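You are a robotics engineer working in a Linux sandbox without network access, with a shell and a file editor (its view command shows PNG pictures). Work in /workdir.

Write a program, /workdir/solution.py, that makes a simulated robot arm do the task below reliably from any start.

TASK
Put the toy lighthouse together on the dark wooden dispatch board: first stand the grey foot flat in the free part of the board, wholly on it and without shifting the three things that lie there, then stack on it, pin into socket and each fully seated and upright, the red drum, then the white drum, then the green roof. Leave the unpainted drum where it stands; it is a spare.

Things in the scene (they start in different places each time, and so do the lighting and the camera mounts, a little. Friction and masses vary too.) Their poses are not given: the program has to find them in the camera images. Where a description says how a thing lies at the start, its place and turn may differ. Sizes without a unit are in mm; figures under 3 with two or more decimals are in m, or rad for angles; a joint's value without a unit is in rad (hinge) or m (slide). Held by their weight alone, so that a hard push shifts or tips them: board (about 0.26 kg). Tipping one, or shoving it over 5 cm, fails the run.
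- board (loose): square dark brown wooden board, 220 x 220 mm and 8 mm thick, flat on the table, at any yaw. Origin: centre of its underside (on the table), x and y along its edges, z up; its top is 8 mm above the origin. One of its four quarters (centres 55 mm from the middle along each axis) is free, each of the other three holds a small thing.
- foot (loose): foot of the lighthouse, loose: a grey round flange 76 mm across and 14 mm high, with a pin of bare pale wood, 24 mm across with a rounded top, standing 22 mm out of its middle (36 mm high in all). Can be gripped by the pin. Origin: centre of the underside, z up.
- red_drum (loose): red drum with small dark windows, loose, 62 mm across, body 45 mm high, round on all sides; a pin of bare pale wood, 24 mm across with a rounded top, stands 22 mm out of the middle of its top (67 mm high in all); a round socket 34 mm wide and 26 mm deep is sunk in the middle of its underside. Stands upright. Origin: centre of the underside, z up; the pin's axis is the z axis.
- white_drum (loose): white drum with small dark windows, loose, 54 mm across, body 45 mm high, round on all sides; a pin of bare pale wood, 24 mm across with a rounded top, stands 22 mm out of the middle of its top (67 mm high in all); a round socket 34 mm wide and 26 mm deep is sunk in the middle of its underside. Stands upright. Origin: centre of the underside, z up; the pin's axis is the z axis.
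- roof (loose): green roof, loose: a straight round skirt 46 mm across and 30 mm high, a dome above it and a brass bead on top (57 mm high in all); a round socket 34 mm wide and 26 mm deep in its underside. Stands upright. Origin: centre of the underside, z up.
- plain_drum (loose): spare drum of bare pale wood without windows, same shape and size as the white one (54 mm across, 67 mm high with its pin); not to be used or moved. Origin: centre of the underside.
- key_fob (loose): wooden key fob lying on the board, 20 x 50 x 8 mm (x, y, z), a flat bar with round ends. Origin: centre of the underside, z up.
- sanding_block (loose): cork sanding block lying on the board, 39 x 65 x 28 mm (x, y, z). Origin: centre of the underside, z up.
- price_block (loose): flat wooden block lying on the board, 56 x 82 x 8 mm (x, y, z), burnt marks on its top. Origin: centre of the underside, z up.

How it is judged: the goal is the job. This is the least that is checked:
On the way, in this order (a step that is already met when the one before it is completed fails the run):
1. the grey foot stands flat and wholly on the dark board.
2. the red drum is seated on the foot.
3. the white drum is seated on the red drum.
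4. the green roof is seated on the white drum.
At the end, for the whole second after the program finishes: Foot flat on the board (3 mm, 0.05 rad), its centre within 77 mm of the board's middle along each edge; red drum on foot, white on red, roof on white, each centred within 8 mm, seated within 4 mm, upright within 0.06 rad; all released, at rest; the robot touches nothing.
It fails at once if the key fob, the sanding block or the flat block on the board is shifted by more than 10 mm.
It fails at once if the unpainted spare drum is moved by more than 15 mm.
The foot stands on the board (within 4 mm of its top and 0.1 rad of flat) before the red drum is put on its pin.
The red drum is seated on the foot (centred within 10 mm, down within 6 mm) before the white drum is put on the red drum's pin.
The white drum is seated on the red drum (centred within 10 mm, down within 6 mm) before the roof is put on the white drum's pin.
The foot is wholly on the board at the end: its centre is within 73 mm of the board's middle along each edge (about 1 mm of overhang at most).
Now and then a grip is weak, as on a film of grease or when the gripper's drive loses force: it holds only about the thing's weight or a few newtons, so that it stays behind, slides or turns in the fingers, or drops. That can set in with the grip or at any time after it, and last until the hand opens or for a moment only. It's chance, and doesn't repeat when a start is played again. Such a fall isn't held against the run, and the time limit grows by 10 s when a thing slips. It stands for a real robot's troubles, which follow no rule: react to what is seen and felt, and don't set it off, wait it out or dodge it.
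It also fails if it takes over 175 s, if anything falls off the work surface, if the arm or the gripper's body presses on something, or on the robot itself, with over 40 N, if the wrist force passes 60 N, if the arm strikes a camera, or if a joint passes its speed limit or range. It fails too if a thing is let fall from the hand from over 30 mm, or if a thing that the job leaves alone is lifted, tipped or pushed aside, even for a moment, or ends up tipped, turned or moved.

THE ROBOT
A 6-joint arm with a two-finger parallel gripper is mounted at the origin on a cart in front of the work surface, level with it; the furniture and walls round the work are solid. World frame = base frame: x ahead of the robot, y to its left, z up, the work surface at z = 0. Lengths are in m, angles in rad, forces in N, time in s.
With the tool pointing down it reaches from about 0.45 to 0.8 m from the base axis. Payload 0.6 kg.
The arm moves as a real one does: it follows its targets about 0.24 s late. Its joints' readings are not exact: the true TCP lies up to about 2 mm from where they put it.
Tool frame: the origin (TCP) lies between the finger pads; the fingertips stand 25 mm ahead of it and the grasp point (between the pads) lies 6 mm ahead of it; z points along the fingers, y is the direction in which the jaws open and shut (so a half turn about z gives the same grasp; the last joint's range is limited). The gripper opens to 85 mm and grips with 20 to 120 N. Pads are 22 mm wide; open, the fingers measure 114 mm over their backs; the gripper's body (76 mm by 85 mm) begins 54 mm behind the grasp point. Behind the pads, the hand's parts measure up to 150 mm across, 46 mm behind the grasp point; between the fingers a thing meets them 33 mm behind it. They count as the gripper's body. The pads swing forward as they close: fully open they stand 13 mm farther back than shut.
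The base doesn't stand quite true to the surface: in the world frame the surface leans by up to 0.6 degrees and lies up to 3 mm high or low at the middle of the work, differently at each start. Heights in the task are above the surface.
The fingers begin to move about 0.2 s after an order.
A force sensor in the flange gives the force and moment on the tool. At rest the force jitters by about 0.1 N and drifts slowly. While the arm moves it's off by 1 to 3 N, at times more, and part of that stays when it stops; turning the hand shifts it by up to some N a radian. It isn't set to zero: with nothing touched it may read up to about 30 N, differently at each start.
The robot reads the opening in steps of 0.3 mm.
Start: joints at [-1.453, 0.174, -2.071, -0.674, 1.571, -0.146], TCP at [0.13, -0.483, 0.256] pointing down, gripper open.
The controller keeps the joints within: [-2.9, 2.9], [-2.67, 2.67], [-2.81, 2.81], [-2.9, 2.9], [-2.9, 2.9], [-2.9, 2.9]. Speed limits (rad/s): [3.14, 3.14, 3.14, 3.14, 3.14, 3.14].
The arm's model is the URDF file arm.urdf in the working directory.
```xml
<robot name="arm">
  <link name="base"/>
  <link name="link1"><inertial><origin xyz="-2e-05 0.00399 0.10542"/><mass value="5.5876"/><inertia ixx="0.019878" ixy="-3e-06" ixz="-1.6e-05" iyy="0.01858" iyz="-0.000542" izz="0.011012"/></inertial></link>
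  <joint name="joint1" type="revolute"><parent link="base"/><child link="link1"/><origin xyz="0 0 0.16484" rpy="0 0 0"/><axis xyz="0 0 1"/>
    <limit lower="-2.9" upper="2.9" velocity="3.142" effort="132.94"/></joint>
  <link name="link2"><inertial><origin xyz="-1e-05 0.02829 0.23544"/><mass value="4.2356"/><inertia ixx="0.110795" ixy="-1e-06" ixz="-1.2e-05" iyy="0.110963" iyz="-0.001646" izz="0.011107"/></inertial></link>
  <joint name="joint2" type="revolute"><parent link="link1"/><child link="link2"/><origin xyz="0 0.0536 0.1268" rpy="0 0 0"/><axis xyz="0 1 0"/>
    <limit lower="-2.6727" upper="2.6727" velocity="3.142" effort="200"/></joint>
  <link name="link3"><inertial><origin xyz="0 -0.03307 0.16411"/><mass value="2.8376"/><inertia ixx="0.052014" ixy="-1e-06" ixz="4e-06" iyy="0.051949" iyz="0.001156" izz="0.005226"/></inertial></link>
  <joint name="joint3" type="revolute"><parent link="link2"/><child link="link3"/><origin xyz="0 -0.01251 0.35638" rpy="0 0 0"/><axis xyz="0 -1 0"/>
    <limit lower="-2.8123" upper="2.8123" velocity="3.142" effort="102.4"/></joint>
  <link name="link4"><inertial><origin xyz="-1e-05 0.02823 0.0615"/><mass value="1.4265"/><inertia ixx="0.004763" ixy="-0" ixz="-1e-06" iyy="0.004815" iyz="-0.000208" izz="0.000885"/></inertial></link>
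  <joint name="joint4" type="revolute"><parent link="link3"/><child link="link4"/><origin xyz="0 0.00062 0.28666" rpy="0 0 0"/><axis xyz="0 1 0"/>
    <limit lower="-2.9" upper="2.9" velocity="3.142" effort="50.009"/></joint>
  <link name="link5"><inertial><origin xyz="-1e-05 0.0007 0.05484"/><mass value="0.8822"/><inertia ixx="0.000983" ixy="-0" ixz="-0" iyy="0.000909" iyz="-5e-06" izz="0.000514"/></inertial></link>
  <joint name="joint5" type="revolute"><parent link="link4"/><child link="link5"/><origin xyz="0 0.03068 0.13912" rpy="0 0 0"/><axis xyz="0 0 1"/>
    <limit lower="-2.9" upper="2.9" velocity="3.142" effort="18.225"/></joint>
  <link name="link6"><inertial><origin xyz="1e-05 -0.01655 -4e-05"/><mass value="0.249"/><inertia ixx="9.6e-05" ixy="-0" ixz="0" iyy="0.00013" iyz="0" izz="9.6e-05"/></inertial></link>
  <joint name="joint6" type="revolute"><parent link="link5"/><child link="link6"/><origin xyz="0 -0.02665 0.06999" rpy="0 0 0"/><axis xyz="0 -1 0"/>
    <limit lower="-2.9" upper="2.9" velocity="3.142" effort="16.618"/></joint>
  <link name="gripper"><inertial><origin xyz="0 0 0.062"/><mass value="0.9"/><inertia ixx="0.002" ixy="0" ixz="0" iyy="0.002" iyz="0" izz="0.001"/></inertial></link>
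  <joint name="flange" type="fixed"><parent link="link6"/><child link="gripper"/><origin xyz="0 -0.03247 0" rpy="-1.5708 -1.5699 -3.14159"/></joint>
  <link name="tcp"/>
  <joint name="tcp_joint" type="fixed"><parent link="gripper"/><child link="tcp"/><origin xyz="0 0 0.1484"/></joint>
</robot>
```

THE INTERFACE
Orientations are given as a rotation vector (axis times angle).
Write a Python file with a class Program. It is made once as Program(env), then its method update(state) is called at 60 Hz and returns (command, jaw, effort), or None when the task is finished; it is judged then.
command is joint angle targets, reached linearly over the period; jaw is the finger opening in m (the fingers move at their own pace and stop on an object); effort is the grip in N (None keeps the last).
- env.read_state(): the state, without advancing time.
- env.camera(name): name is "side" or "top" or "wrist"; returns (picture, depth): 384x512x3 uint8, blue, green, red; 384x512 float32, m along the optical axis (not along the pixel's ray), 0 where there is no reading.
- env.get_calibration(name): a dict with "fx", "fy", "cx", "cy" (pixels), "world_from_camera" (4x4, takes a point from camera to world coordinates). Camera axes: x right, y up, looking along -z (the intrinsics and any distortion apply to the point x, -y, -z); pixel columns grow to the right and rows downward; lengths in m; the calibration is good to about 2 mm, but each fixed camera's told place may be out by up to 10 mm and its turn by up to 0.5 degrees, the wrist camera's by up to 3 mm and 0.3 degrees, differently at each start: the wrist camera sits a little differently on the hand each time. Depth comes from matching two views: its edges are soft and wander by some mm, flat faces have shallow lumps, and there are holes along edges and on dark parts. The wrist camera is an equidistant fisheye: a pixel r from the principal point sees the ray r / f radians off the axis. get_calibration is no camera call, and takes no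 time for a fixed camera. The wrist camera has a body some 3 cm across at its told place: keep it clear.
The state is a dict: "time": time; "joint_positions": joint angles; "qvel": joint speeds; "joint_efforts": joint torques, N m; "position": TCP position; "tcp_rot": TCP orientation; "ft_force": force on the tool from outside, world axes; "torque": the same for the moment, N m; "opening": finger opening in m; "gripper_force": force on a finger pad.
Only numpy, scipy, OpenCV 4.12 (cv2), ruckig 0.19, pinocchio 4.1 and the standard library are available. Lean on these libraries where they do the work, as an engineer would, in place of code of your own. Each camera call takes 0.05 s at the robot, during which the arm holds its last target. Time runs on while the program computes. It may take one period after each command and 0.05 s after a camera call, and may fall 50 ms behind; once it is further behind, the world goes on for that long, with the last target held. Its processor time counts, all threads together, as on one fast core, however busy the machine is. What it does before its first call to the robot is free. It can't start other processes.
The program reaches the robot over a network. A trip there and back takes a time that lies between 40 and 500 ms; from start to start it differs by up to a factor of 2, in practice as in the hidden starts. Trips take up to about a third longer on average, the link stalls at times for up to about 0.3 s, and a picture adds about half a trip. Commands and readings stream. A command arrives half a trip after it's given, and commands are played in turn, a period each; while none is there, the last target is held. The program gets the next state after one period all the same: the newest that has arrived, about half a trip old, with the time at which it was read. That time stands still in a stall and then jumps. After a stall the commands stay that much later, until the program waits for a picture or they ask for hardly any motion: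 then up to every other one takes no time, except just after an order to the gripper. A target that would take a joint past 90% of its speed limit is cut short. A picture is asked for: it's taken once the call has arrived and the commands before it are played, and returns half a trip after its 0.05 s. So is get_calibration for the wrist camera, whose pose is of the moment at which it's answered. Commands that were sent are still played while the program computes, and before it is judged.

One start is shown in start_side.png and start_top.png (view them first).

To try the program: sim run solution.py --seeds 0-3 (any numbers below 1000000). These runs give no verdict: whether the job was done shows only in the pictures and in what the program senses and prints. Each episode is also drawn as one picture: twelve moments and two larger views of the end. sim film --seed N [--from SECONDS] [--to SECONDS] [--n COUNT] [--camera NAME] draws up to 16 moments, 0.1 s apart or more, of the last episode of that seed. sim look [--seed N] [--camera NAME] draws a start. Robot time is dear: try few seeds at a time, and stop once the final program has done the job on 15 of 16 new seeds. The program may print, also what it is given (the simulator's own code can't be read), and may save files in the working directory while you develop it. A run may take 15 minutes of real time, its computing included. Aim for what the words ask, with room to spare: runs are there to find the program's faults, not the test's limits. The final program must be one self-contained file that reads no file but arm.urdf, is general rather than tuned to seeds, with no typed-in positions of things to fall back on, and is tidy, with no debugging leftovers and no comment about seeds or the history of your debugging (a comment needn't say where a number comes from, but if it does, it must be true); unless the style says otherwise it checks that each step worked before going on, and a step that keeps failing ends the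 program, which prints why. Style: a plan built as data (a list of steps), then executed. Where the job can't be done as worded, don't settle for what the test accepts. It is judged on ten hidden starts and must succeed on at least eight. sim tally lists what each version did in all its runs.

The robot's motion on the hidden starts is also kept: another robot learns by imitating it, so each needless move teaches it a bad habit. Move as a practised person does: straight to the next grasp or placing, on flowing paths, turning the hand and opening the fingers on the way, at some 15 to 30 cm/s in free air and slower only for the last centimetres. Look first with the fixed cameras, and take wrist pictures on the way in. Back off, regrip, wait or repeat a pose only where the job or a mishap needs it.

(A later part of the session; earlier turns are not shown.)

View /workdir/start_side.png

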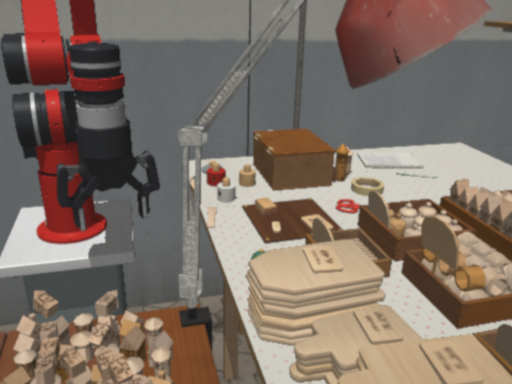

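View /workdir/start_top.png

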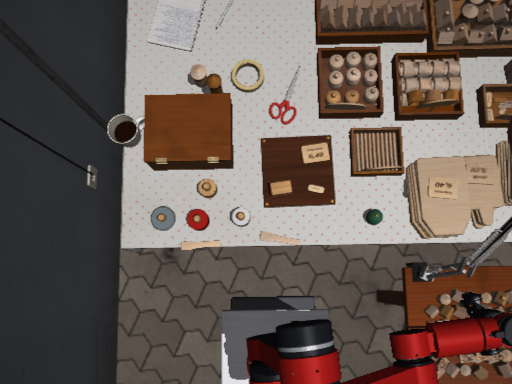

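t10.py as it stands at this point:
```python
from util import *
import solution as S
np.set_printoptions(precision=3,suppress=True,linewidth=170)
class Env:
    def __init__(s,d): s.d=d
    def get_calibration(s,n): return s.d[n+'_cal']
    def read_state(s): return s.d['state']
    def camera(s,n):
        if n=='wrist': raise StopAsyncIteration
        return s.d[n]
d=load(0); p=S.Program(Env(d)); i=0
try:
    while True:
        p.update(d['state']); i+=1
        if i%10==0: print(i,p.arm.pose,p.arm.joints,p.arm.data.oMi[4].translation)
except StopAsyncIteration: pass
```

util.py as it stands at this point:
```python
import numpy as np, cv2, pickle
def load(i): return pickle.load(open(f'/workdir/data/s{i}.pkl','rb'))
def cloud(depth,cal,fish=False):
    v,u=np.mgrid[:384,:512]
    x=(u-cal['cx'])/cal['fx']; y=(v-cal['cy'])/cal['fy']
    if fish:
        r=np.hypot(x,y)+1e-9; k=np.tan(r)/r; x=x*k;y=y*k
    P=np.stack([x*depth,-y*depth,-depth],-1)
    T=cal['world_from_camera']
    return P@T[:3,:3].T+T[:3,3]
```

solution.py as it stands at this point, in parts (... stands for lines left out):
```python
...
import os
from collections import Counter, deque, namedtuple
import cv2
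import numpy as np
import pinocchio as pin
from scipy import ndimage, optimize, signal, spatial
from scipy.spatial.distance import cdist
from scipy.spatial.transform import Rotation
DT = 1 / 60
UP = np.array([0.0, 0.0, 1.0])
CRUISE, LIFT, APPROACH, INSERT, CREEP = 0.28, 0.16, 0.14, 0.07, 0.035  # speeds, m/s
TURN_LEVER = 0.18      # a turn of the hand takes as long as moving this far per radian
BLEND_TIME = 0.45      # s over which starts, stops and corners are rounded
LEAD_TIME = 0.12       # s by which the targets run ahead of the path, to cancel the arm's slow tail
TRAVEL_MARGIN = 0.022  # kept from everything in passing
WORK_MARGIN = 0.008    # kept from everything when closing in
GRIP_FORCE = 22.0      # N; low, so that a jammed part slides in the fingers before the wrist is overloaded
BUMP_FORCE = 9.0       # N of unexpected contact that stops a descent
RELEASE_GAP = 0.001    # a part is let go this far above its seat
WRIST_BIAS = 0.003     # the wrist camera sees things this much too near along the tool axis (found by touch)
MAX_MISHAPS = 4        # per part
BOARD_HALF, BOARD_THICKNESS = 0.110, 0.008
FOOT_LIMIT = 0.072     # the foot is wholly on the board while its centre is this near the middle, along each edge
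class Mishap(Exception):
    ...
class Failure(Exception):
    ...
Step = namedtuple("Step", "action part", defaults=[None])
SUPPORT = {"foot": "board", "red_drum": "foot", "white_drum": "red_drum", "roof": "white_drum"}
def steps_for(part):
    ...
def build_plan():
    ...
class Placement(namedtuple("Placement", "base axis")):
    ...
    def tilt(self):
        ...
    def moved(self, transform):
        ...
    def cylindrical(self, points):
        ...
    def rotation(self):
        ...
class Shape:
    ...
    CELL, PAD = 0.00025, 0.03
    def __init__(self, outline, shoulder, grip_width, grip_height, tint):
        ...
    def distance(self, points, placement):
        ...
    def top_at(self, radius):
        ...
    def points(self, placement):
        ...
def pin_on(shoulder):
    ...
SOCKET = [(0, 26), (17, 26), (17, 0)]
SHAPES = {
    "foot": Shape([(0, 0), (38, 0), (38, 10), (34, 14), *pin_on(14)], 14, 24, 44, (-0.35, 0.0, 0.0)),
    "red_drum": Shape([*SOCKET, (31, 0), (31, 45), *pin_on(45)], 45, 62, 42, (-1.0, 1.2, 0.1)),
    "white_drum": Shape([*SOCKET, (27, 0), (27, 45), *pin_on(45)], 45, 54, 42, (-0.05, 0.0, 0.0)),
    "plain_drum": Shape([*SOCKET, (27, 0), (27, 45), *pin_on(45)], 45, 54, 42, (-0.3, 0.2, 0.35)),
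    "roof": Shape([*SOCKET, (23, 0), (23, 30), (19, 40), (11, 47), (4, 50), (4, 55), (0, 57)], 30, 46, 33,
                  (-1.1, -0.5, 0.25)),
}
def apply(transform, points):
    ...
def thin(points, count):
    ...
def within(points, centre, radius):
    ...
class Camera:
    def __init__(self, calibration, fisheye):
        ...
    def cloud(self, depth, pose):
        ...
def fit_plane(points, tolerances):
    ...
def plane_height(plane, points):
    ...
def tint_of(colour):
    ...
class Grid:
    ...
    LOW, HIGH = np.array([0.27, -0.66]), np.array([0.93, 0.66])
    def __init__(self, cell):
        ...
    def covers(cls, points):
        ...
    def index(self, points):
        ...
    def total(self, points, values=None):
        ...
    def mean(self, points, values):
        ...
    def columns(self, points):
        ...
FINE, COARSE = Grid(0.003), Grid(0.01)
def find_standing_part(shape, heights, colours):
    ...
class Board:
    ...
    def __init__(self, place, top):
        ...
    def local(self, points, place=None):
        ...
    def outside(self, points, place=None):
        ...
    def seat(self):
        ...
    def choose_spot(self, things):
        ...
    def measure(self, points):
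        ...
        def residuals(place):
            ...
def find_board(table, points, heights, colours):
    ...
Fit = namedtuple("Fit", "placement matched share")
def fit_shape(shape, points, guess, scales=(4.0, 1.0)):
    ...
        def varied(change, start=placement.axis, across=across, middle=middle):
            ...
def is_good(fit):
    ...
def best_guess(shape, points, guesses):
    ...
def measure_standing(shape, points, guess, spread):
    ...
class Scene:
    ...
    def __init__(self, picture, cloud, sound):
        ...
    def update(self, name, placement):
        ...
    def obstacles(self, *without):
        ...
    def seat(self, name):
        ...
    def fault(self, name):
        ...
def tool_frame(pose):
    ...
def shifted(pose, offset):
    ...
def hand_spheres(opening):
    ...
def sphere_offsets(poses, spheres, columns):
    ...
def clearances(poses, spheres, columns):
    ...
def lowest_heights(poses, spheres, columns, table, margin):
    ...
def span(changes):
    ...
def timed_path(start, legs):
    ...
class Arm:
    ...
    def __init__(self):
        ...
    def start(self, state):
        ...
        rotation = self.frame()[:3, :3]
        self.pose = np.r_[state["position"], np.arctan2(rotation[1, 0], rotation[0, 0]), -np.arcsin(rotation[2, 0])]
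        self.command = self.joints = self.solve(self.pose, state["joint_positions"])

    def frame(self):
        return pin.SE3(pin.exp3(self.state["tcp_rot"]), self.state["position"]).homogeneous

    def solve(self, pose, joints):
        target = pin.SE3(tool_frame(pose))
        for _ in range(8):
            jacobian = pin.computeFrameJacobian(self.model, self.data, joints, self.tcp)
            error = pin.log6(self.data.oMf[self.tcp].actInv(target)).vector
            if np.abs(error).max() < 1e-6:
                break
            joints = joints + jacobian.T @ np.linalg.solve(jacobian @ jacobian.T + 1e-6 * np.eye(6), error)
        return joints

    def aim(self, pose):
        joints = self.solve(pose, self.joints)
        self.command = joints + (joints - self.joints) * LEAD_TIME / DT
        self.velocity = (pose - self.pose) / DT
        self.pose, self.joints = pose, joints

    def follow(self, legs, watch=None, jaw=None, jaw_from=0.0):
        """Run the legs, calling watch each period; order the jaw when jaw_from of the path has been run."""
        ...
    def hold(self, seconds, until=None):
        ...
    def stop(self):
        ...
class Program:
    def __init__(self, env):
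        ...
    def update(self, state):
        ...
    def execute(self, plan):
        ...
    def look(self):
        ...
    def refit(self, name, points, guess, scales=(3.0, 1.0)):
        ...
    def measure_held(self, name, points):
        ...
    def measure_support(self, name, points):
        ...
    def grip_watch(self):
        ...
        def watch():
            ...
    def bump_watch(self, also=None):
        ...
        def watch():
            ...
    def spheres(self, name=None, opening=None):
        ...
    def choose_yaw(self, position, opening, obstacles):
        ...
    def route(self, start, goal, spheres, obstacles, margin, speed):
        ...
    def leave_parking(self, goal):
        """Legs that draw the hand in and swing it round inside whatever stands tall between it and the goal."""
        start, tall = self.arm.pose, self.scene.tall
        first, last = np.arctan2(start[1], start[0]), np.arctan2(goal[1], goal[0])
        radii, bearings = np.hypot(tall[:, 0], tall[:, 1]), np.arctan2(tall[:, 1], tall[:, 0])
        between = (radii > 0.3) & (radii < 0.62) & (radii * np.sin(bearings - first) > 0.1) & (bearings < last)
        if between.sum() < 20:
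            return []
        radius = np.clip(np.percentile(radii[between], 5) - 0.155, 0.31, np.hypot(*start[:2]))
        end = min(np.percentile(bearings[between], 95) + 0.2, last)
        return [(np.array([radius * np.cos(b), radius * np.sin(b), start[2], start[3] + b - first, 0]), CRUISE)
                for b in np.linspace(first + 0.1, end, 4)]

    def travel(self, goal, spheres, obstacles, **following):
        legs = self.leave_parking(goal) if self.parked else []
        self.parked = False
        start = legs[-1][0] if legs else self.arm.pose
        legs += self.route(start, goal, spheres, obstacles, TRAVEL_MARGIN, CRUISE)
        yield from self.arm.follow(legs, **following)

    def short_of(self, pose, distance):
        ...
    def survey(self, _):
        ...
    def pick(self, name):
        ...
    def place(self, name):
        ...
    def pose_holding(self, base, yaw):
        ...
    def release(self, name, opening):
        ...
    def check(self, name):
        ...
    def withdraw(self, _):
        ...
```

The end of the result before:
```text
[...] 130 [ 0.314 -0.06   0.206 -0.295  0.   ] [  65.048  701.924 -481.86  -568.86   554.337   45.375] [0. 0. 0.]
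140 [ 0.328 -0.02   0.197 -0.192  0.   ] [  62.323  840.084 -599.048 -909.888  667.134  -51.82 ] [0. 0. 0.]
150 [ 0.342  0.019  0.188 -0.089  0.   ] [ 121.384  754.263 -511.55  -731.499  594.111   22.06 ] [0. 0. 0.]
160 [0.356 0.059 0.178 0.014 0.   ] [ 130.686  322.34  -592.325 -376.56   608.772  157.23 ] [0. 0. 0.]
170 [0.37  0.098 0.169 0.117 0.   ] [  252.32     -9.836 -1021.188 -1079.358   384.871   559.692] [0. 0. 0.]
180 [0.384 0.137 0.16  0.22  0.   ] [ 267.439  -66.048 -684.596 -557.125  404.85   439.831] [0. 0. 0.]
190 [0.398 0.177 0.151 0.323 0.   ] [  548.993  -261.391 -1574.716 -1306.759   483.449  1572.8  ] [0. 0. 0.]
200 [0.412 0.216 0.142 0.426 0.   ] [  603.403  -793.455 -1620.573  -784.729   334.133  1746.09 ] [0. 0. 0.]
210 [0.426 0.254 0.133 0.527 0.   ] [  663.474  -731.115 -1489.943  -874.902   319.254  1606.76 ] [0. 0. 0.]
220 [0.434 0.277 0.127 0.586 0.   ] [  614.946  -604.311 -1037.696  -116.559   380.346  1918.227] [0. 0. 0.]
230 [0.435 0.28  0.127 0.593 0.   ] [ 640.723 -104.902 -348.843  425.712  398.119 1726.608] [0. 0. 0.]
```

```bash
cd /workdir; python3 - <<'E'
s=open('solution.py').read()
old=s[s.index("    def solve(self"):s.index("    def aim(self")]
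new='''    def solve(self, pose, joints):
        """The joint angles for the pose that are nearest to the given ones."""
        target = pin.SE3(tool_frame(pose))
        for _ in range(10):
            pin.framesForwardKinematics(self.model, self.data, joints)
            error = pin.log6(self.data.oMf[self.tcp].actInv(target)).vector
            if np.abs(error).max() < 1e-6 and np.all(np.abs(joints) < self.model.upperPositionLimit - 0.08):
                return joints
            jacobian = pin.computeFrameJacobian(self.model, self.data, joints, self.tcp)
            joints = joints + jacobian.T @ np.linalg.solve(jacobian @ jacobian.T + 1e-6 * np.eye(6), error)
        raise Failure(f"the arm cannot reach {pose[:3].round(3)}")

'''
s=s.replace(old,new)
open('solution.py','w').write(s)
E
python3 t10.py; cat > t11.py <<'E'
from util import *
import solution as S
np.set_printoptions(precision=3,suppress=True,linewidth=170)
a=S.Arm(); a.start(load(0)['state'])
for z in (0.033,0.06,0.15):
  for r in (0.40,0.42,0.44,0.5,0.7,0.78):
    q=a.joints; p0=a.pose; p1=np.array([r,0,z,0,0])
    try:
        for p in np.linspace(p0,[0.5,0,0.2,0,0],40): q=a.solve(p,q)
        for p in np.linspace([0.5,0,0.2,0,0],p1,20): q=a.solve(p,q)
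        print(z,r,q,a.data.oMi[4].translation)
    except Exception as e: print(z,r,e)
E
python3 t11.py
```

```text
10 [ 0.129 -0.475  0.248 -1.306  0.02 ] [-1.452  0.173 -2.09  -0.672  1.568 -0.146] [ 0.075 -0.275  0.46 ]
20 [ 0.128 -0.449  0.248 -1.289  0.016] [-1.447  0.107 -2.173 -0.693  1.568 -0.159] [ 0.073 -0.248  0.459]
30 [ 0.126 -0.404  0.248 -1.26   0.01 ] [-1.439 -0.013 -2.308 -0.714  1.569 -0.179] [ 0.069 -0.203  0.458]
40 [ 0.125 -0.358  0.248 -1.229  0.005] [-1.426 -0.149 -2.432 -0.707  1.57  -0.198] [ 0.065 -0.156  0.457]
50 [ 0.137 -0.322  0.248 -1.168  0.001] [-1.377 -0.255 -2.507 -0.68   1.571 -0.21 ] [ 0.067 -0.122  0.456]
60 [ 0.17  -0.3    0.248 -1.058  0.   ] [-1.268 -0.274 -2.518 -0.674  1.571 -0.211] [ 0.078 -0.109  0.456]
70 [ 0.204 -0.277  0.248 -0.938  0.   ] [-1.148 -0.274 -2.518 -0.674  1.571 -0.211] [ 0.09  -0.099  0.456]
80 [ 0.235 -0.251  0.248 -0.819  0.   ] [-1.029 -0.275 -2.521 -0.675  1.571 -0.211] [ 0.101 -0.087  0.455]
90 [ 0.257 -0.217  0.243 -0.708  0.   ] [-0.918 -0.289 -2.552 -0.692  1.571 -0.21 ] [ 0.105 -0.069  0.45 ]
100 [ 0.272 -0.178  0.234 -0.605  0.   ] [-0.804 -0.306 -2.602 -0.725  1.571 -0.201] [ 0.104 -0.048  0.441]
110 [ 0.286 -0.138  0.225 -0.501  0.   ] [-0.681 -0.301 -2.643 -0.771  1.571 -0.181] [ 0.104 -0.03   0.432]
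120 [ 0.3   -0.099  0.215 -0.398  0.   ] [-0.55  -0.269 -2.673 -0.834  1.571 -0.153] [ 0.105 -0.016  0.423]
130 [ 0.314 -0.06   0.206 -0.295  0.   ] [-0.416 -0.208 -2.691 -0.912  1.571 -0.122] [ 0.11  -0.003  0.414]
140 [ 0.328 -0.02   0.197 -0.192  0.   ] [-0.284 -0.125 -2.693 -0.997  1.571 -0.092] [0.118 0.009 0.404]
150 [ 0.342  0.019  0.188 -0.089  0.   ] [-0.157 -0.028 -2.677 -1.079  1.571 -0.069] [0.131 0.022 0.395]
160 [0.356 0.059 0.178 0.014 0.   ] [-0.039  0.073 -2.643 -1.145  1.571 -0.054] [0.146 0.036 0.386]
170 [0.37  0.098 0.169 0.117 0.   ] [ 0.069  0.17  -2.591 -1.19   1.571 -0.049] [0.163 0.053 0.377]
180 [0.384 0.137 0.16  0.22  0.   ] [ 0.165  0.26  -2.523 -1.212  1.571 -0.056] [0.183 0.073 0.368]
190 [0.398 0.177 0.151 0.323 0.   ] [ 0.251  0.345 -2.441 -1.215  1.571 -0.073] [0.203 0.095 0.358]
200 [0.412 0.216 0.142 0.426 0.   ] [ 0.327  0.425 -2.346 -1.201  1.571 -0.1  ] [0.224 0.12  0.349]
210 [0.426 0.254 0.133 0.527 0.   ] [ 0.392  0.5   -2.244 -1.174  1.571 -0.136] [0.244 0.146 0.34 ]
220 [0.434 0.277 0.127 0.586 0.   ] [ 0.427  0.544 -2.18  -1.152  1.571 -0.16 ] [0.256 0.163 0.335]
230 [0.435 0.28  0.127 0.593 0.   ] [ 0.431  0.549 -2.172 -1.15   1.571 -0.163] [0.258 0.165 0.334]
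0.033 0.4 [-0.182  0.911 -2.577 -1.917  1.571 -0.183] [0.189 0.008 0.241]
0.033 0.42 [-0.173  0.881 -2.508 -1.819  1.571 -0.174] [0.209 0.006 0.241]
0.033 0.44 [-0.165  0.862 -2.439 -1.731  1.571 -0.166] [0.229 0.004 0.241]
0.033 0.5 [-0.145  0.851 -2.229 -1.509  1.571 -0.146] [ 0.289 -0.     0.241]
0.033 0.7 [-0.104  1.058 -1.42  -0.907  1.571 -0.104] [ 0.489 -0.009  0.241]
0.033 0.78 [-0.093  1.233 -0.97  -0.632  1.571 -0.094] [ 0.569 -0.011  0.241]
0.06 0.4 [-0.182  0.773 -2.596 -1.798  1.571 -0.183] [0.189 0.008 0.268]
0.06 0.42 [-0.173  0.754 -2.525 -1.708  1.571 -0.174] [0.209 0.006 0.268]
0.06 0.44 [-0.165  0.745 -2.455 -1.629  1.571 -0.166] [0.229 0.004 0.268]
0.06 0.5 [-0.145  0.755 -2.242 -1.426  1.571 -0.146] [ 0.289 -0.     0.268]
0.06 0.7 [-0.104  0.999 -1.43  -0.858  1.571 -0.104] [ 0.489 -0.009  0.268]
0.06 0.78 [-0.093  1.18  -0.982 -0.591  1.571 -0.094] [ 0.569 -0.011  0.268]
0.15 0.4 [-0.182  0.295 -2.561 -1.286  1.571 -0.183] [0.189 0.008 0.358]
0.15 0.42 [-0.173  0.325 -2.494 -1.248  1.571 -0.174] [0.209 0.006 0.358]
0.15 0.44 [-0.165  0.355 -2.426 -1.211  1.571 -0.166] [0.229 0.004 0.358]
0.15 0.5 [-0.145  0.45  -2.218 -1.097  1.571 -0.146] [ 0.289 -0.     0.358]
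0.15 0.7 [-0.104  0.823 -1.411 -0.663  1.571 -0.104] [ 0.489 -0.009  0.358]
0.15 0.78 [-0.093  1.032 -0.96  -0.421  1.571 -0.094] [ 0.569 -0.011  0.358]
```

```bash
cd /workdir; python3 - <<'E'
s=open('solution.py').read()
old=s[s.index("        radius = np.clip(np.percentile(radii"):s.index("    def travel(self")]
new='''        inner = np.clip(np.percentile(radii[between], 5) - 0.155, 0.33, np.hypot(*start[:2]))
        past = min(np.percentile(bearings[between], 95) + 0.2, last)
        legs = []
        for bearing in np.linspace(first + 0.1, max(past, last - 0.6), 8):
            beyond = max(bearing - past, 0)  # once past, spiral outwards and start down
            radius, height = inner + 0.13 * beyond, start[2] - 0.06 * beyond
            pose = [radius * np.cos(bearing), radius * np.sin(bearing), height, start[3] + bearing - first, 0]
            legs.append((np.array(pose), CRUISE))
        return legs

'''
s=s.replace(old,new)
open('solution.py','w').write(s)
E
python3 t10.py | awk 'NR%2==0';  cat solution.py devhead.py > dev.py; sim run dev.py --seeds 0-0
```

```text
20 [ 0.128 -0.449  0.248 -1.289  0.016] [-1.447  0.107 -2.173 -0.693  1.568 -0.159] [ 0.073 -0.248  0.459]
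40 [ 0.125 -0.358  0.248 -1.229  0.005] [-1.426 -0.149 -2.432 -0.707  1.57  -0.198] [ 0.065 -0.156  0.457]
60 [ 0.17  -0.3    0.248 -1.057  0.   ] [-1.268 -0.274 -2.519 -0.673  1.571 -0.211] [ 0.078 -0.109  0.456]
80 [ 0.238 -0.253  0.247 -0.819  0.   ] [-1.027 -0.259 -2.516 -0.686  1.571 -0.209] [ 0.103 -0.09   0.455]
100 [ 0.305 -0.204  0.238 -0.593  0.   ] [-0.788 -0.16  -2.493 -0.762  1.571 -0.195] [ 0.136 -0.077  0.446]
120 [ 0.366 -0.146  0.225 -0.384  0.   ] [-0.565 -0.032 -2.45  -0.847  1.571 -0.182] [ 0.173 -0.06   0.433]
140 [ 0.413 -0.075  0.213 -0.184  0.   ] [-0.354  0.079 -2.399 -0.908  1.571 -0.171] [ 0.206 -0.032  0.421]
160 [0.44  0.004 0.199 0.005 0.   ] [-0.156  0.174 -2.362 -0.965  1.571 -0.162] [0.228 0.006 0.407]
180 [0.439 0.089 0.177 0.186 0.   ] [ 0.037  0.266 -2.368 -1.064  1.571 -0.15 ] [0.231 0.05  0.385]
200 [0.437 0.173 0.155 0.366 0.   ] [ 0.223  0.385 -2.318 -1.132  1.571 -0.144] [0.24  0.097 0.362]
220 [0.436 0.256 0.133 0.543 0.   ] [ 0.388  0.512 -2.212 -1.153  1.571 -0.156] [0.254 0.149 0.34 ]
240 [0.435 0.28  0.127 0.593 0.   ] [ 0.431  0.549 -2.172 -1.15   1.571 -0.163] [0.258 0.165 0.334]
seed 0: ran (39.11 s, 0.42 s of it while the program computed)
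  peaks (forces smoothed over 0.04 s; joint_speed as a share of its limit): {'wrist_N': 3.29, 'joint_speed': 0.27}
  printed:
    0.07 survey None [ 0.129 -0.478  0.248 -1.308  0.02 ]
    0.57 pick foot [ 0.129 -0.478  0.248 -1.308  0.02 ]
       fit foot       [435.2 300.2   6.2] d [-1.3  1.7 -0.5] ax [ 0.8 -0.7] 5954 0.98 39ms
    6.36 place foot [0.436 0.3   0.05  0.603 0.   ]
       fit foot       [-0.9  0.9 45.2] d [-0.8  1.4  1.2] ax [1.2 0.8] 7347 0.99 36ms
    10.07 check foot [ 0.483 -0.092  0.058  0.719  0.   ]
       fit foot       [482.7 -92.8  11.2] d [-0.   0.3 -1.2] ax [ 0.6 -0.2] 8832 0.99 16ms
    10.42 pick red_drum [ 0.483 -0.092  0.058  0.719  0.   ]
       fit red_drum   [452.7 187.9   5.3] d [-3.5  1.8 -0.5] ax [ 0.8 -0.6] 5351 1.00 16ms
    13.85 place red_drum [0.453 0.188 0.047 0.693 0.   ]
       fit red_drum   [-0.4  0.8 43.2] d [-0.3  1.2  1.2] ax [0.5 0.8] 10970 1.00 36ms
       fit foot       [482.8 -92.7  11.7] d [0.1 0.1 0.5] ax [ 0.4 -0.1] 4575 0.99 24ms
    17.41 check red_drum [ 0.483 -0.092  0.07   0.71   0.   ]
       fit red_drum   [483.4 -93.   25. ] d [ 0.7 -0.3 -1.7] ax [ 0.6 -0.5] 10929 1.00 32ms
    17.77 pick white_drum [ 0.483 -0.092  0.07   0.71   0.   ]
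       fit white_drum [513.5 407.6   7.5] d [ 0.8  0.6 -0.4] ax [ 0.2 -0.8] 4218 1.00 16ms
    22.11 place white_drum [0.514 0.407 0.05  0.37  0.   ]
       fit white_drum [-1.5  0.8 44.1] d [-1.5  1.2  2.1] ax [1.  0.9] 8608 1.00 32ms
       fit red_drum   [483.2 -92.2  25.5] d [-0.3  0.8  0.5] ax [ 0.3 -0.4] 3676 1.00 20ms
    26.53 check white_drum [ 0.484 -0.091  0.116  0.41   0.   ]
       fit white_drum [483.  -92.1  70.1] d [-0.1  0.1 -1.4] ax [ 0.8 -0.6] 8889 1.00 32ms
    27.18 pick roof [ 0.484 -0.091  0.116  0.41   0.   ]
       fit roof       [521.3 250.    5.9] d [-1.1 -1.6 -0.7] ax [-3.1 -0.5] 2626 1.00 40ms
    31.82 place roof [0.52  0.25  0.039 2.548 0.   ]
       fit roof       [-0.5  1.  34.6] d [0.3 0.2 1.7] ax [1.3 0.2] 6281 1.00 40ms
       fit white_drum [484.9 -91.8  71.1] d [1.9 0.3 1. ] ax [ 0.2 -0. ] 3081 1.00 24ms
    36.09 check roof [ 0.484 -0.092  0.152  1.912  0.   ]
       fit roof       [485.1 -91.6 114.9] d [ 0.1  0.2 -2.2] ax [-0.   0.4] 6274 1.00 24ms
    36.40 withdraw None [ 0.484 -0.092  0.152  1.912  0.   ]
    The lighthouse is built.
    saved 337946728 foot on board [-55.9 -55.6] offsets [[0.1, 0.4, 0.3], [0.4, 0.5, -0.2], [1.8, 0.4, 0.6], [0.1, 0.2, -1.2]]
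seed 0 drawn, picture: /workdir/pics/film_22_0.png
1 run
```

View /workdir/pics/film_22_0.png

```bash
cd /workdir; cat > show.py <<'E'
import sys,pickle,numpy as np,cv2
np.set_printoptions(precision=1,suppress=True,linewidth=170)
d=pickle.load(open(f'runs/{sys.argv[1]}.pkl','rb')); log=d['log']
ims=[cv2.putText(p[1][0].copy(),'%.1f'%p[2]['time'],(5,20),0,0.7,(0,255,255),2) for p in d['pics'][1:]]
while len(ims)%4: ims.append(ims[0]*0)
cv2.imwrite('pics/w.png',cv2.resize(np.vstack([np.hstack(ims[i:i+4]) for i in range(0,len(ims),4)]),None,fx=0.85,fy=0.85,interpolation=cv2.INTER_AREA))
# time plot
T=np.array([l[0]['time'] for l in log]); P=np.array([l[0]['position'] for l in log]); k=np.r_[True,np.diff(T)>0]; 
W=1800; img=np.full((900,W,3),255,np.uint8)
def plot(t,y,y0,sc,c): cv2.polylines(img,[np.c_[t/T[-1]*W,y0-y*sc].astype(np.int32)],False,c,1,cv2.LINE_AA)
for s in range(int(T[-1])+1): cv2.line(img,(int(s/T[-1]*W),0),(int(s/T[-1]*W),900),(225,225,225)); cv2.putText(img,str(s),(int(s/T[-1]*W),12),0,0.4,(0,0,0)) if s%2==0 else 0
v=np.linalg.norm(np.diff(P[k],axis=0),axis=1)/np.diff(T[k])
for y in (0,.1,.2,.3): plot(T[[0,-1]],np.array([y,y]),250,700,(200,200,200))
plot(T[k][1:],v,250,700,(255,0,0)); plot(T,P[:,2],520,1000,(0,120,0))
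plot(T,np.array([l[0]['opening'] for l in log]),700,1800,(0,0,255)); plot(T,np.array([l[0]['gripper_force'] for l in log]),700,4,(0,0,0))
F=np.array([l[0]['ft_force'] for l in log]); plot(T,F[:,2]-F[0,2],820,8,(200,0,200))
cv2.imwrite('pics/t.png',img)
print('slow ticks',[(round(l[0]['time'],1),round(l[4]*1000)) for l in log if l[4]>0.03])
if len(sys.argv)>2:
    a,b=map(float,sys.argv[2:4])
    for i,l in enumerate(log):
        if a<l[0]['time']<b and i%3==0: print('%.2f'%l[0]['time'],l[3],l[1][:3]*1000,l[0]['position']*1000,'jaw %.1f op %.1f gf %.1f'%(l[2]*1000,l[0]['opening']*1000,l[0]['gripper_force']),l[0]['ft_force'])
E
python3 show.py 337946728 12.4 14.6
```

View /workdir/pics/w.png

View /workdir/pics/t.png

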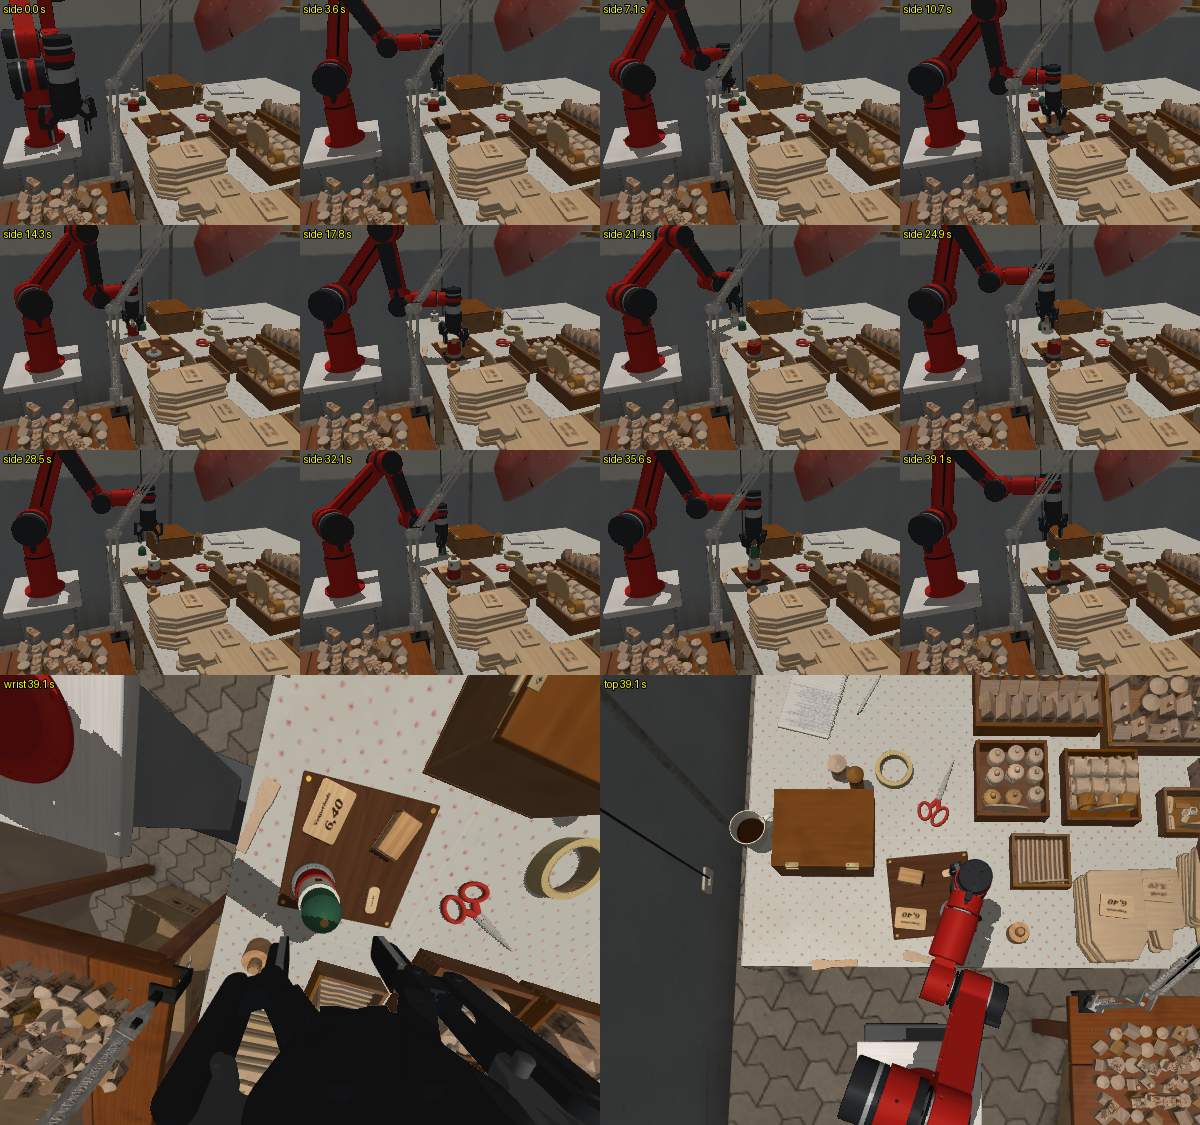

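```text
slow ticks [(0.1, 855), (4.6, 143), (6.4, 35), (8.6, 183), (10.2, 71), (12.1, 72), (13.8, 32), (15.6, 167), (17.5, 213), (20.4, 61), (22.1, 60), (24.6, 133), (26.7, 137), (29.8, 104), (34.2, 140), (36.2, 80)]
12.41 pick red_drum [452.6 167.4 121.6] [452.6 165.8 122.8] jaw 85.0 op 85.1 gf 0.0 [-6.4 -3.7 -8.9]
12.48 pick red_drum [452.6 169.  120. ] [452.7 165.8 122.8] jaw 85.0 op 85.1 gf 0.0 [-6.  -3.7 -8.6]
12.53 pick red_drum [452.7 171.7 117.4] [452.7 165.8 122.9] jaw 85.0 op 85.1 gf 0.0 [-5.9 -3.6 -8.7]
12.58 pick red_drum [452.7 175.3 113.8] [452.7 166.  122.8] jaw 85.0 op 85.1 gf 0.0 [-5.8 -3.8 -8.6]
12.62 pick red_drum [452.8 179.1 109.2] [452.7 166.3 122.5] jaw 85.0 op 85.1 gf 0.0 [-5.8 -3.9 -8.3]
12.66 pick red_drum [452.9 182.6 103.9] [452.6 166.8 121.9] jaw 85.0 op 85.1 gf 0.0 [-5.6 -4.1 -8.3]
12.70 pick red_drum [453.  185.2  98. ] [452.7 167.7 121.1] jaw 85.0 op 85.1 gf 0.0 [-6.  -4.7 -8.5]
12.78 pick red_drum [453.  186.8  91.7] [453.2 171.4 118.1] jaw 85.0 op 85.1 gf 0.0 [-6.3 -4.2 -7.8]
12.82 pick red_drum [453.  187.5  85. ] [453.3 174.1 115.4] jaw 85.0 op 85.1 gf 0.0 [-5.9 -4.3 -8.1]
12.88 pick red_drum [453.  187.7  78.1] [453.2 178.4 110.3] jaw 85.0 op 85.1 gf 0.0 [-6.4 -3.5 -8. ]
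12.93 pick red_drum [453.  187.7  71.4] [453.2 181.9 105.1] jaw 85.0 op 85.1 gf 0.0 [-5.9 -3.8 -8.4]
12.98 pick red_drum [453.  187.7  65.2] [453.2 184.6  99.4] jaw 85.0 op 85.1 gf 0.0 [-5.9 -4.  -8. ]
13.00 pick red_drum [453.  187.7  59.6] [453.2 185.3  97.3] jaw 85.0 op 85.1 gf 0.0 [-5.6 -4.1 -8.1]
13.08 pick red_drum [453.  187.7  55.1] [453.2 187.5  86.5] jaw 85.0 op 85.1 gf 0.0 [-5.  -3.5 -8. ]
13.13 pick red_drum [453.  187.7  51.7] [453.2 187.9  79.6] jaw 85.0 op 85.1 gf 0.0 [-6.  -3.9 -8. ]
13.18 pick red_drum [453.  187.7  49.5] [453.1 188.   73.9] jaw 85.0 op 85.1 gf 0.0 [-5.8 -3.6 -8.2]
13.22 pick red_drum [453.  187.7  48.2] [453.  188.   68.4] jaw 85.0 op 85.1 gf 0.0 [-6.1 -4.  -8.4]
13.28 pick red_drum [453.  187.7  47.5] [452.8 188.   61.3] jaw 85.0 op 85.1 gf 0.0 [-6.2 -3.5 -9.8]
13.32 pick red_drum [453.  187.7  47.3] [452.7 188.   56.3] jaw 0.0 op 85.1 gf 0.0 [-5.7 -4.3 -9. ]
13.38 pick red_drum [453.  187.7  47.3] [452.6 187.9  52.3] jaw 0.0 op 85.1 gf 0.0 [-5.7 -3.3 -9.5]
13.43 pick red_drum [453.  187.7  47.3] [452.6 187.9  49.3] jaw 0.0 op 85.1 gf 0.0 [-6.5 -3.5 -8.7]
13.48 pick red_drum [453.  187.7  47.3] [452.7 188.   48. ] jaw 0.0 op 85.1 gf 0.0 [-6.4 -3.4 -8.9]
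13.53 pick red_drum [453.  187.7  47.3] [452.9 188.   47.5] jaw 0.0 op 85.1 gf 0.0 [-5.9 -3.4 -8.9]
13.58 pick red_drum [453.  187.7  47.3] [453.1 188.1  47.4] jaw 0.0 op 85.1 gf 0.0 [-5.9 -3.7 -8.5]
13.63 pick red_drum [453.  187.7  47.3] [453.2 188.1  47.6] jaw 0.0 op 85.1 gf 0.0 [-6.  -3.9 -8.6]
13.67 pick red_drum [453.  187.7  47.3] [453.4 188.2  47.7] jaw 0.0 op 81.6 gf 0.0 [-5.7 -3.8 -8.7]
13.73 pick red_drum [453.  187.7  47.3] [453.4 188.1  47.7] jaw 0.0 op 72.9 gf 0.0 [-5.7 -3.8 -8.5]
13.76 pick red_drum [453.  187.7  47.3] [453.3 188.1  47.6] jaw 0.0 op 69.4 gf 0.0 [-5.9 -3.9 -8.8]
13.81 pick red_drum [453.  187.7  47.3] [453.4 188.3  47.7] jaw 0.0 op 62.3 gf 4.1 [-7.2 -2.4 -6.3]
13.88 place red_drum [453.  187.7  47.3] [453.8 188.3  48. ] jaw 0.0 op 61.2 gf 24.9 [-5.4 -3.2 -6.7]
13.92 place red_drum [453.  187.7  47.7] [453.6 188.2  48. ] jaw 0.0 op 61.2 gf 24.8 [-6.3 -3.8 -8.3]
13.98 place red_drum [453.  187.7  48.9] [453.7 188.2  48. ] jaw 0.0 op 61.2 gf 25.0 [-6.5 -3.5 -6.7]
14.03 place red_drum [453.  187.7  51.6] [453.7 188.2  48. ] jaw 0.0 op 61.2 gf 24.9 [-6.6 -3.2 -7. ]
14.07 place red_drum [453.  187.7  55.8] [453.7 188.2  48. ] jaw 0.0 op 61.2 gf 25.0 [-6.5 -3.3 -6.9]
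14.13 place red_drum [453.  187.3  61.6] [453.7 188.1  48. ] jaw 0.0 op 61.2 gf 25.0 [-6.3 -3.2 -7.1]
14.17 place red_drum [453.  185.9  68.2] [453.7 188.1  48. ] jaw 0.0 op 61.2 gf 24.9 [-5.9 -2.8 -6.8]
14.22 place red_drum [453.1 182.4  74.8] [453.1 187.7  48. ] jaw 0.0 op 61.2 gf 24.8 [-5.5 -3.8 -9.3]
14.28 place red_drum [453.2 176.2  80.4] [451.5 187.3  49.4] jaw 0.0 op 61.2 gf 24.7 [ -6.2  -3.9 -11.1]
14.33 place red_drum [453.3 167.1  84.8] [451.4 187.3  53.4] jaw 0.0 op 61.2 gf 24.7 [ -6.1  -3.7 -10.4]
14.38 place red_drum [453.5 155.6  88.1] [452.  187.1  59.3] jaw 0.0 op 61.2 gf 24.7 [ -5.7  -4.3 -10.1]
14.43 place red_drum [453.7 142.5  90.6] [452.4 186.2  64.8] jaw 0.0 op 61.2 gf 24.7 [ -6.3  -3.  -10.4]
14.48 place red_drum [453.9 128.7  92.6] [452.8 183.   72.7] jaw 0.0 op 61.2 gf 24.7 [-6.2 -2.2 -9.1]
14.53 place red_drum [454.1 114.8  94.4] [453.2 178.7  77.9] jaw 0.0 op 61.2 gf 24.7 [-5.7 -2.  -8.6]
14.57 place red_drum [454.4 101.   96.3] [453.6 170.9  83.2] jaw 0.0 op 61.2 gf 24.7 [-5.8 -2.7 -8.7]
```

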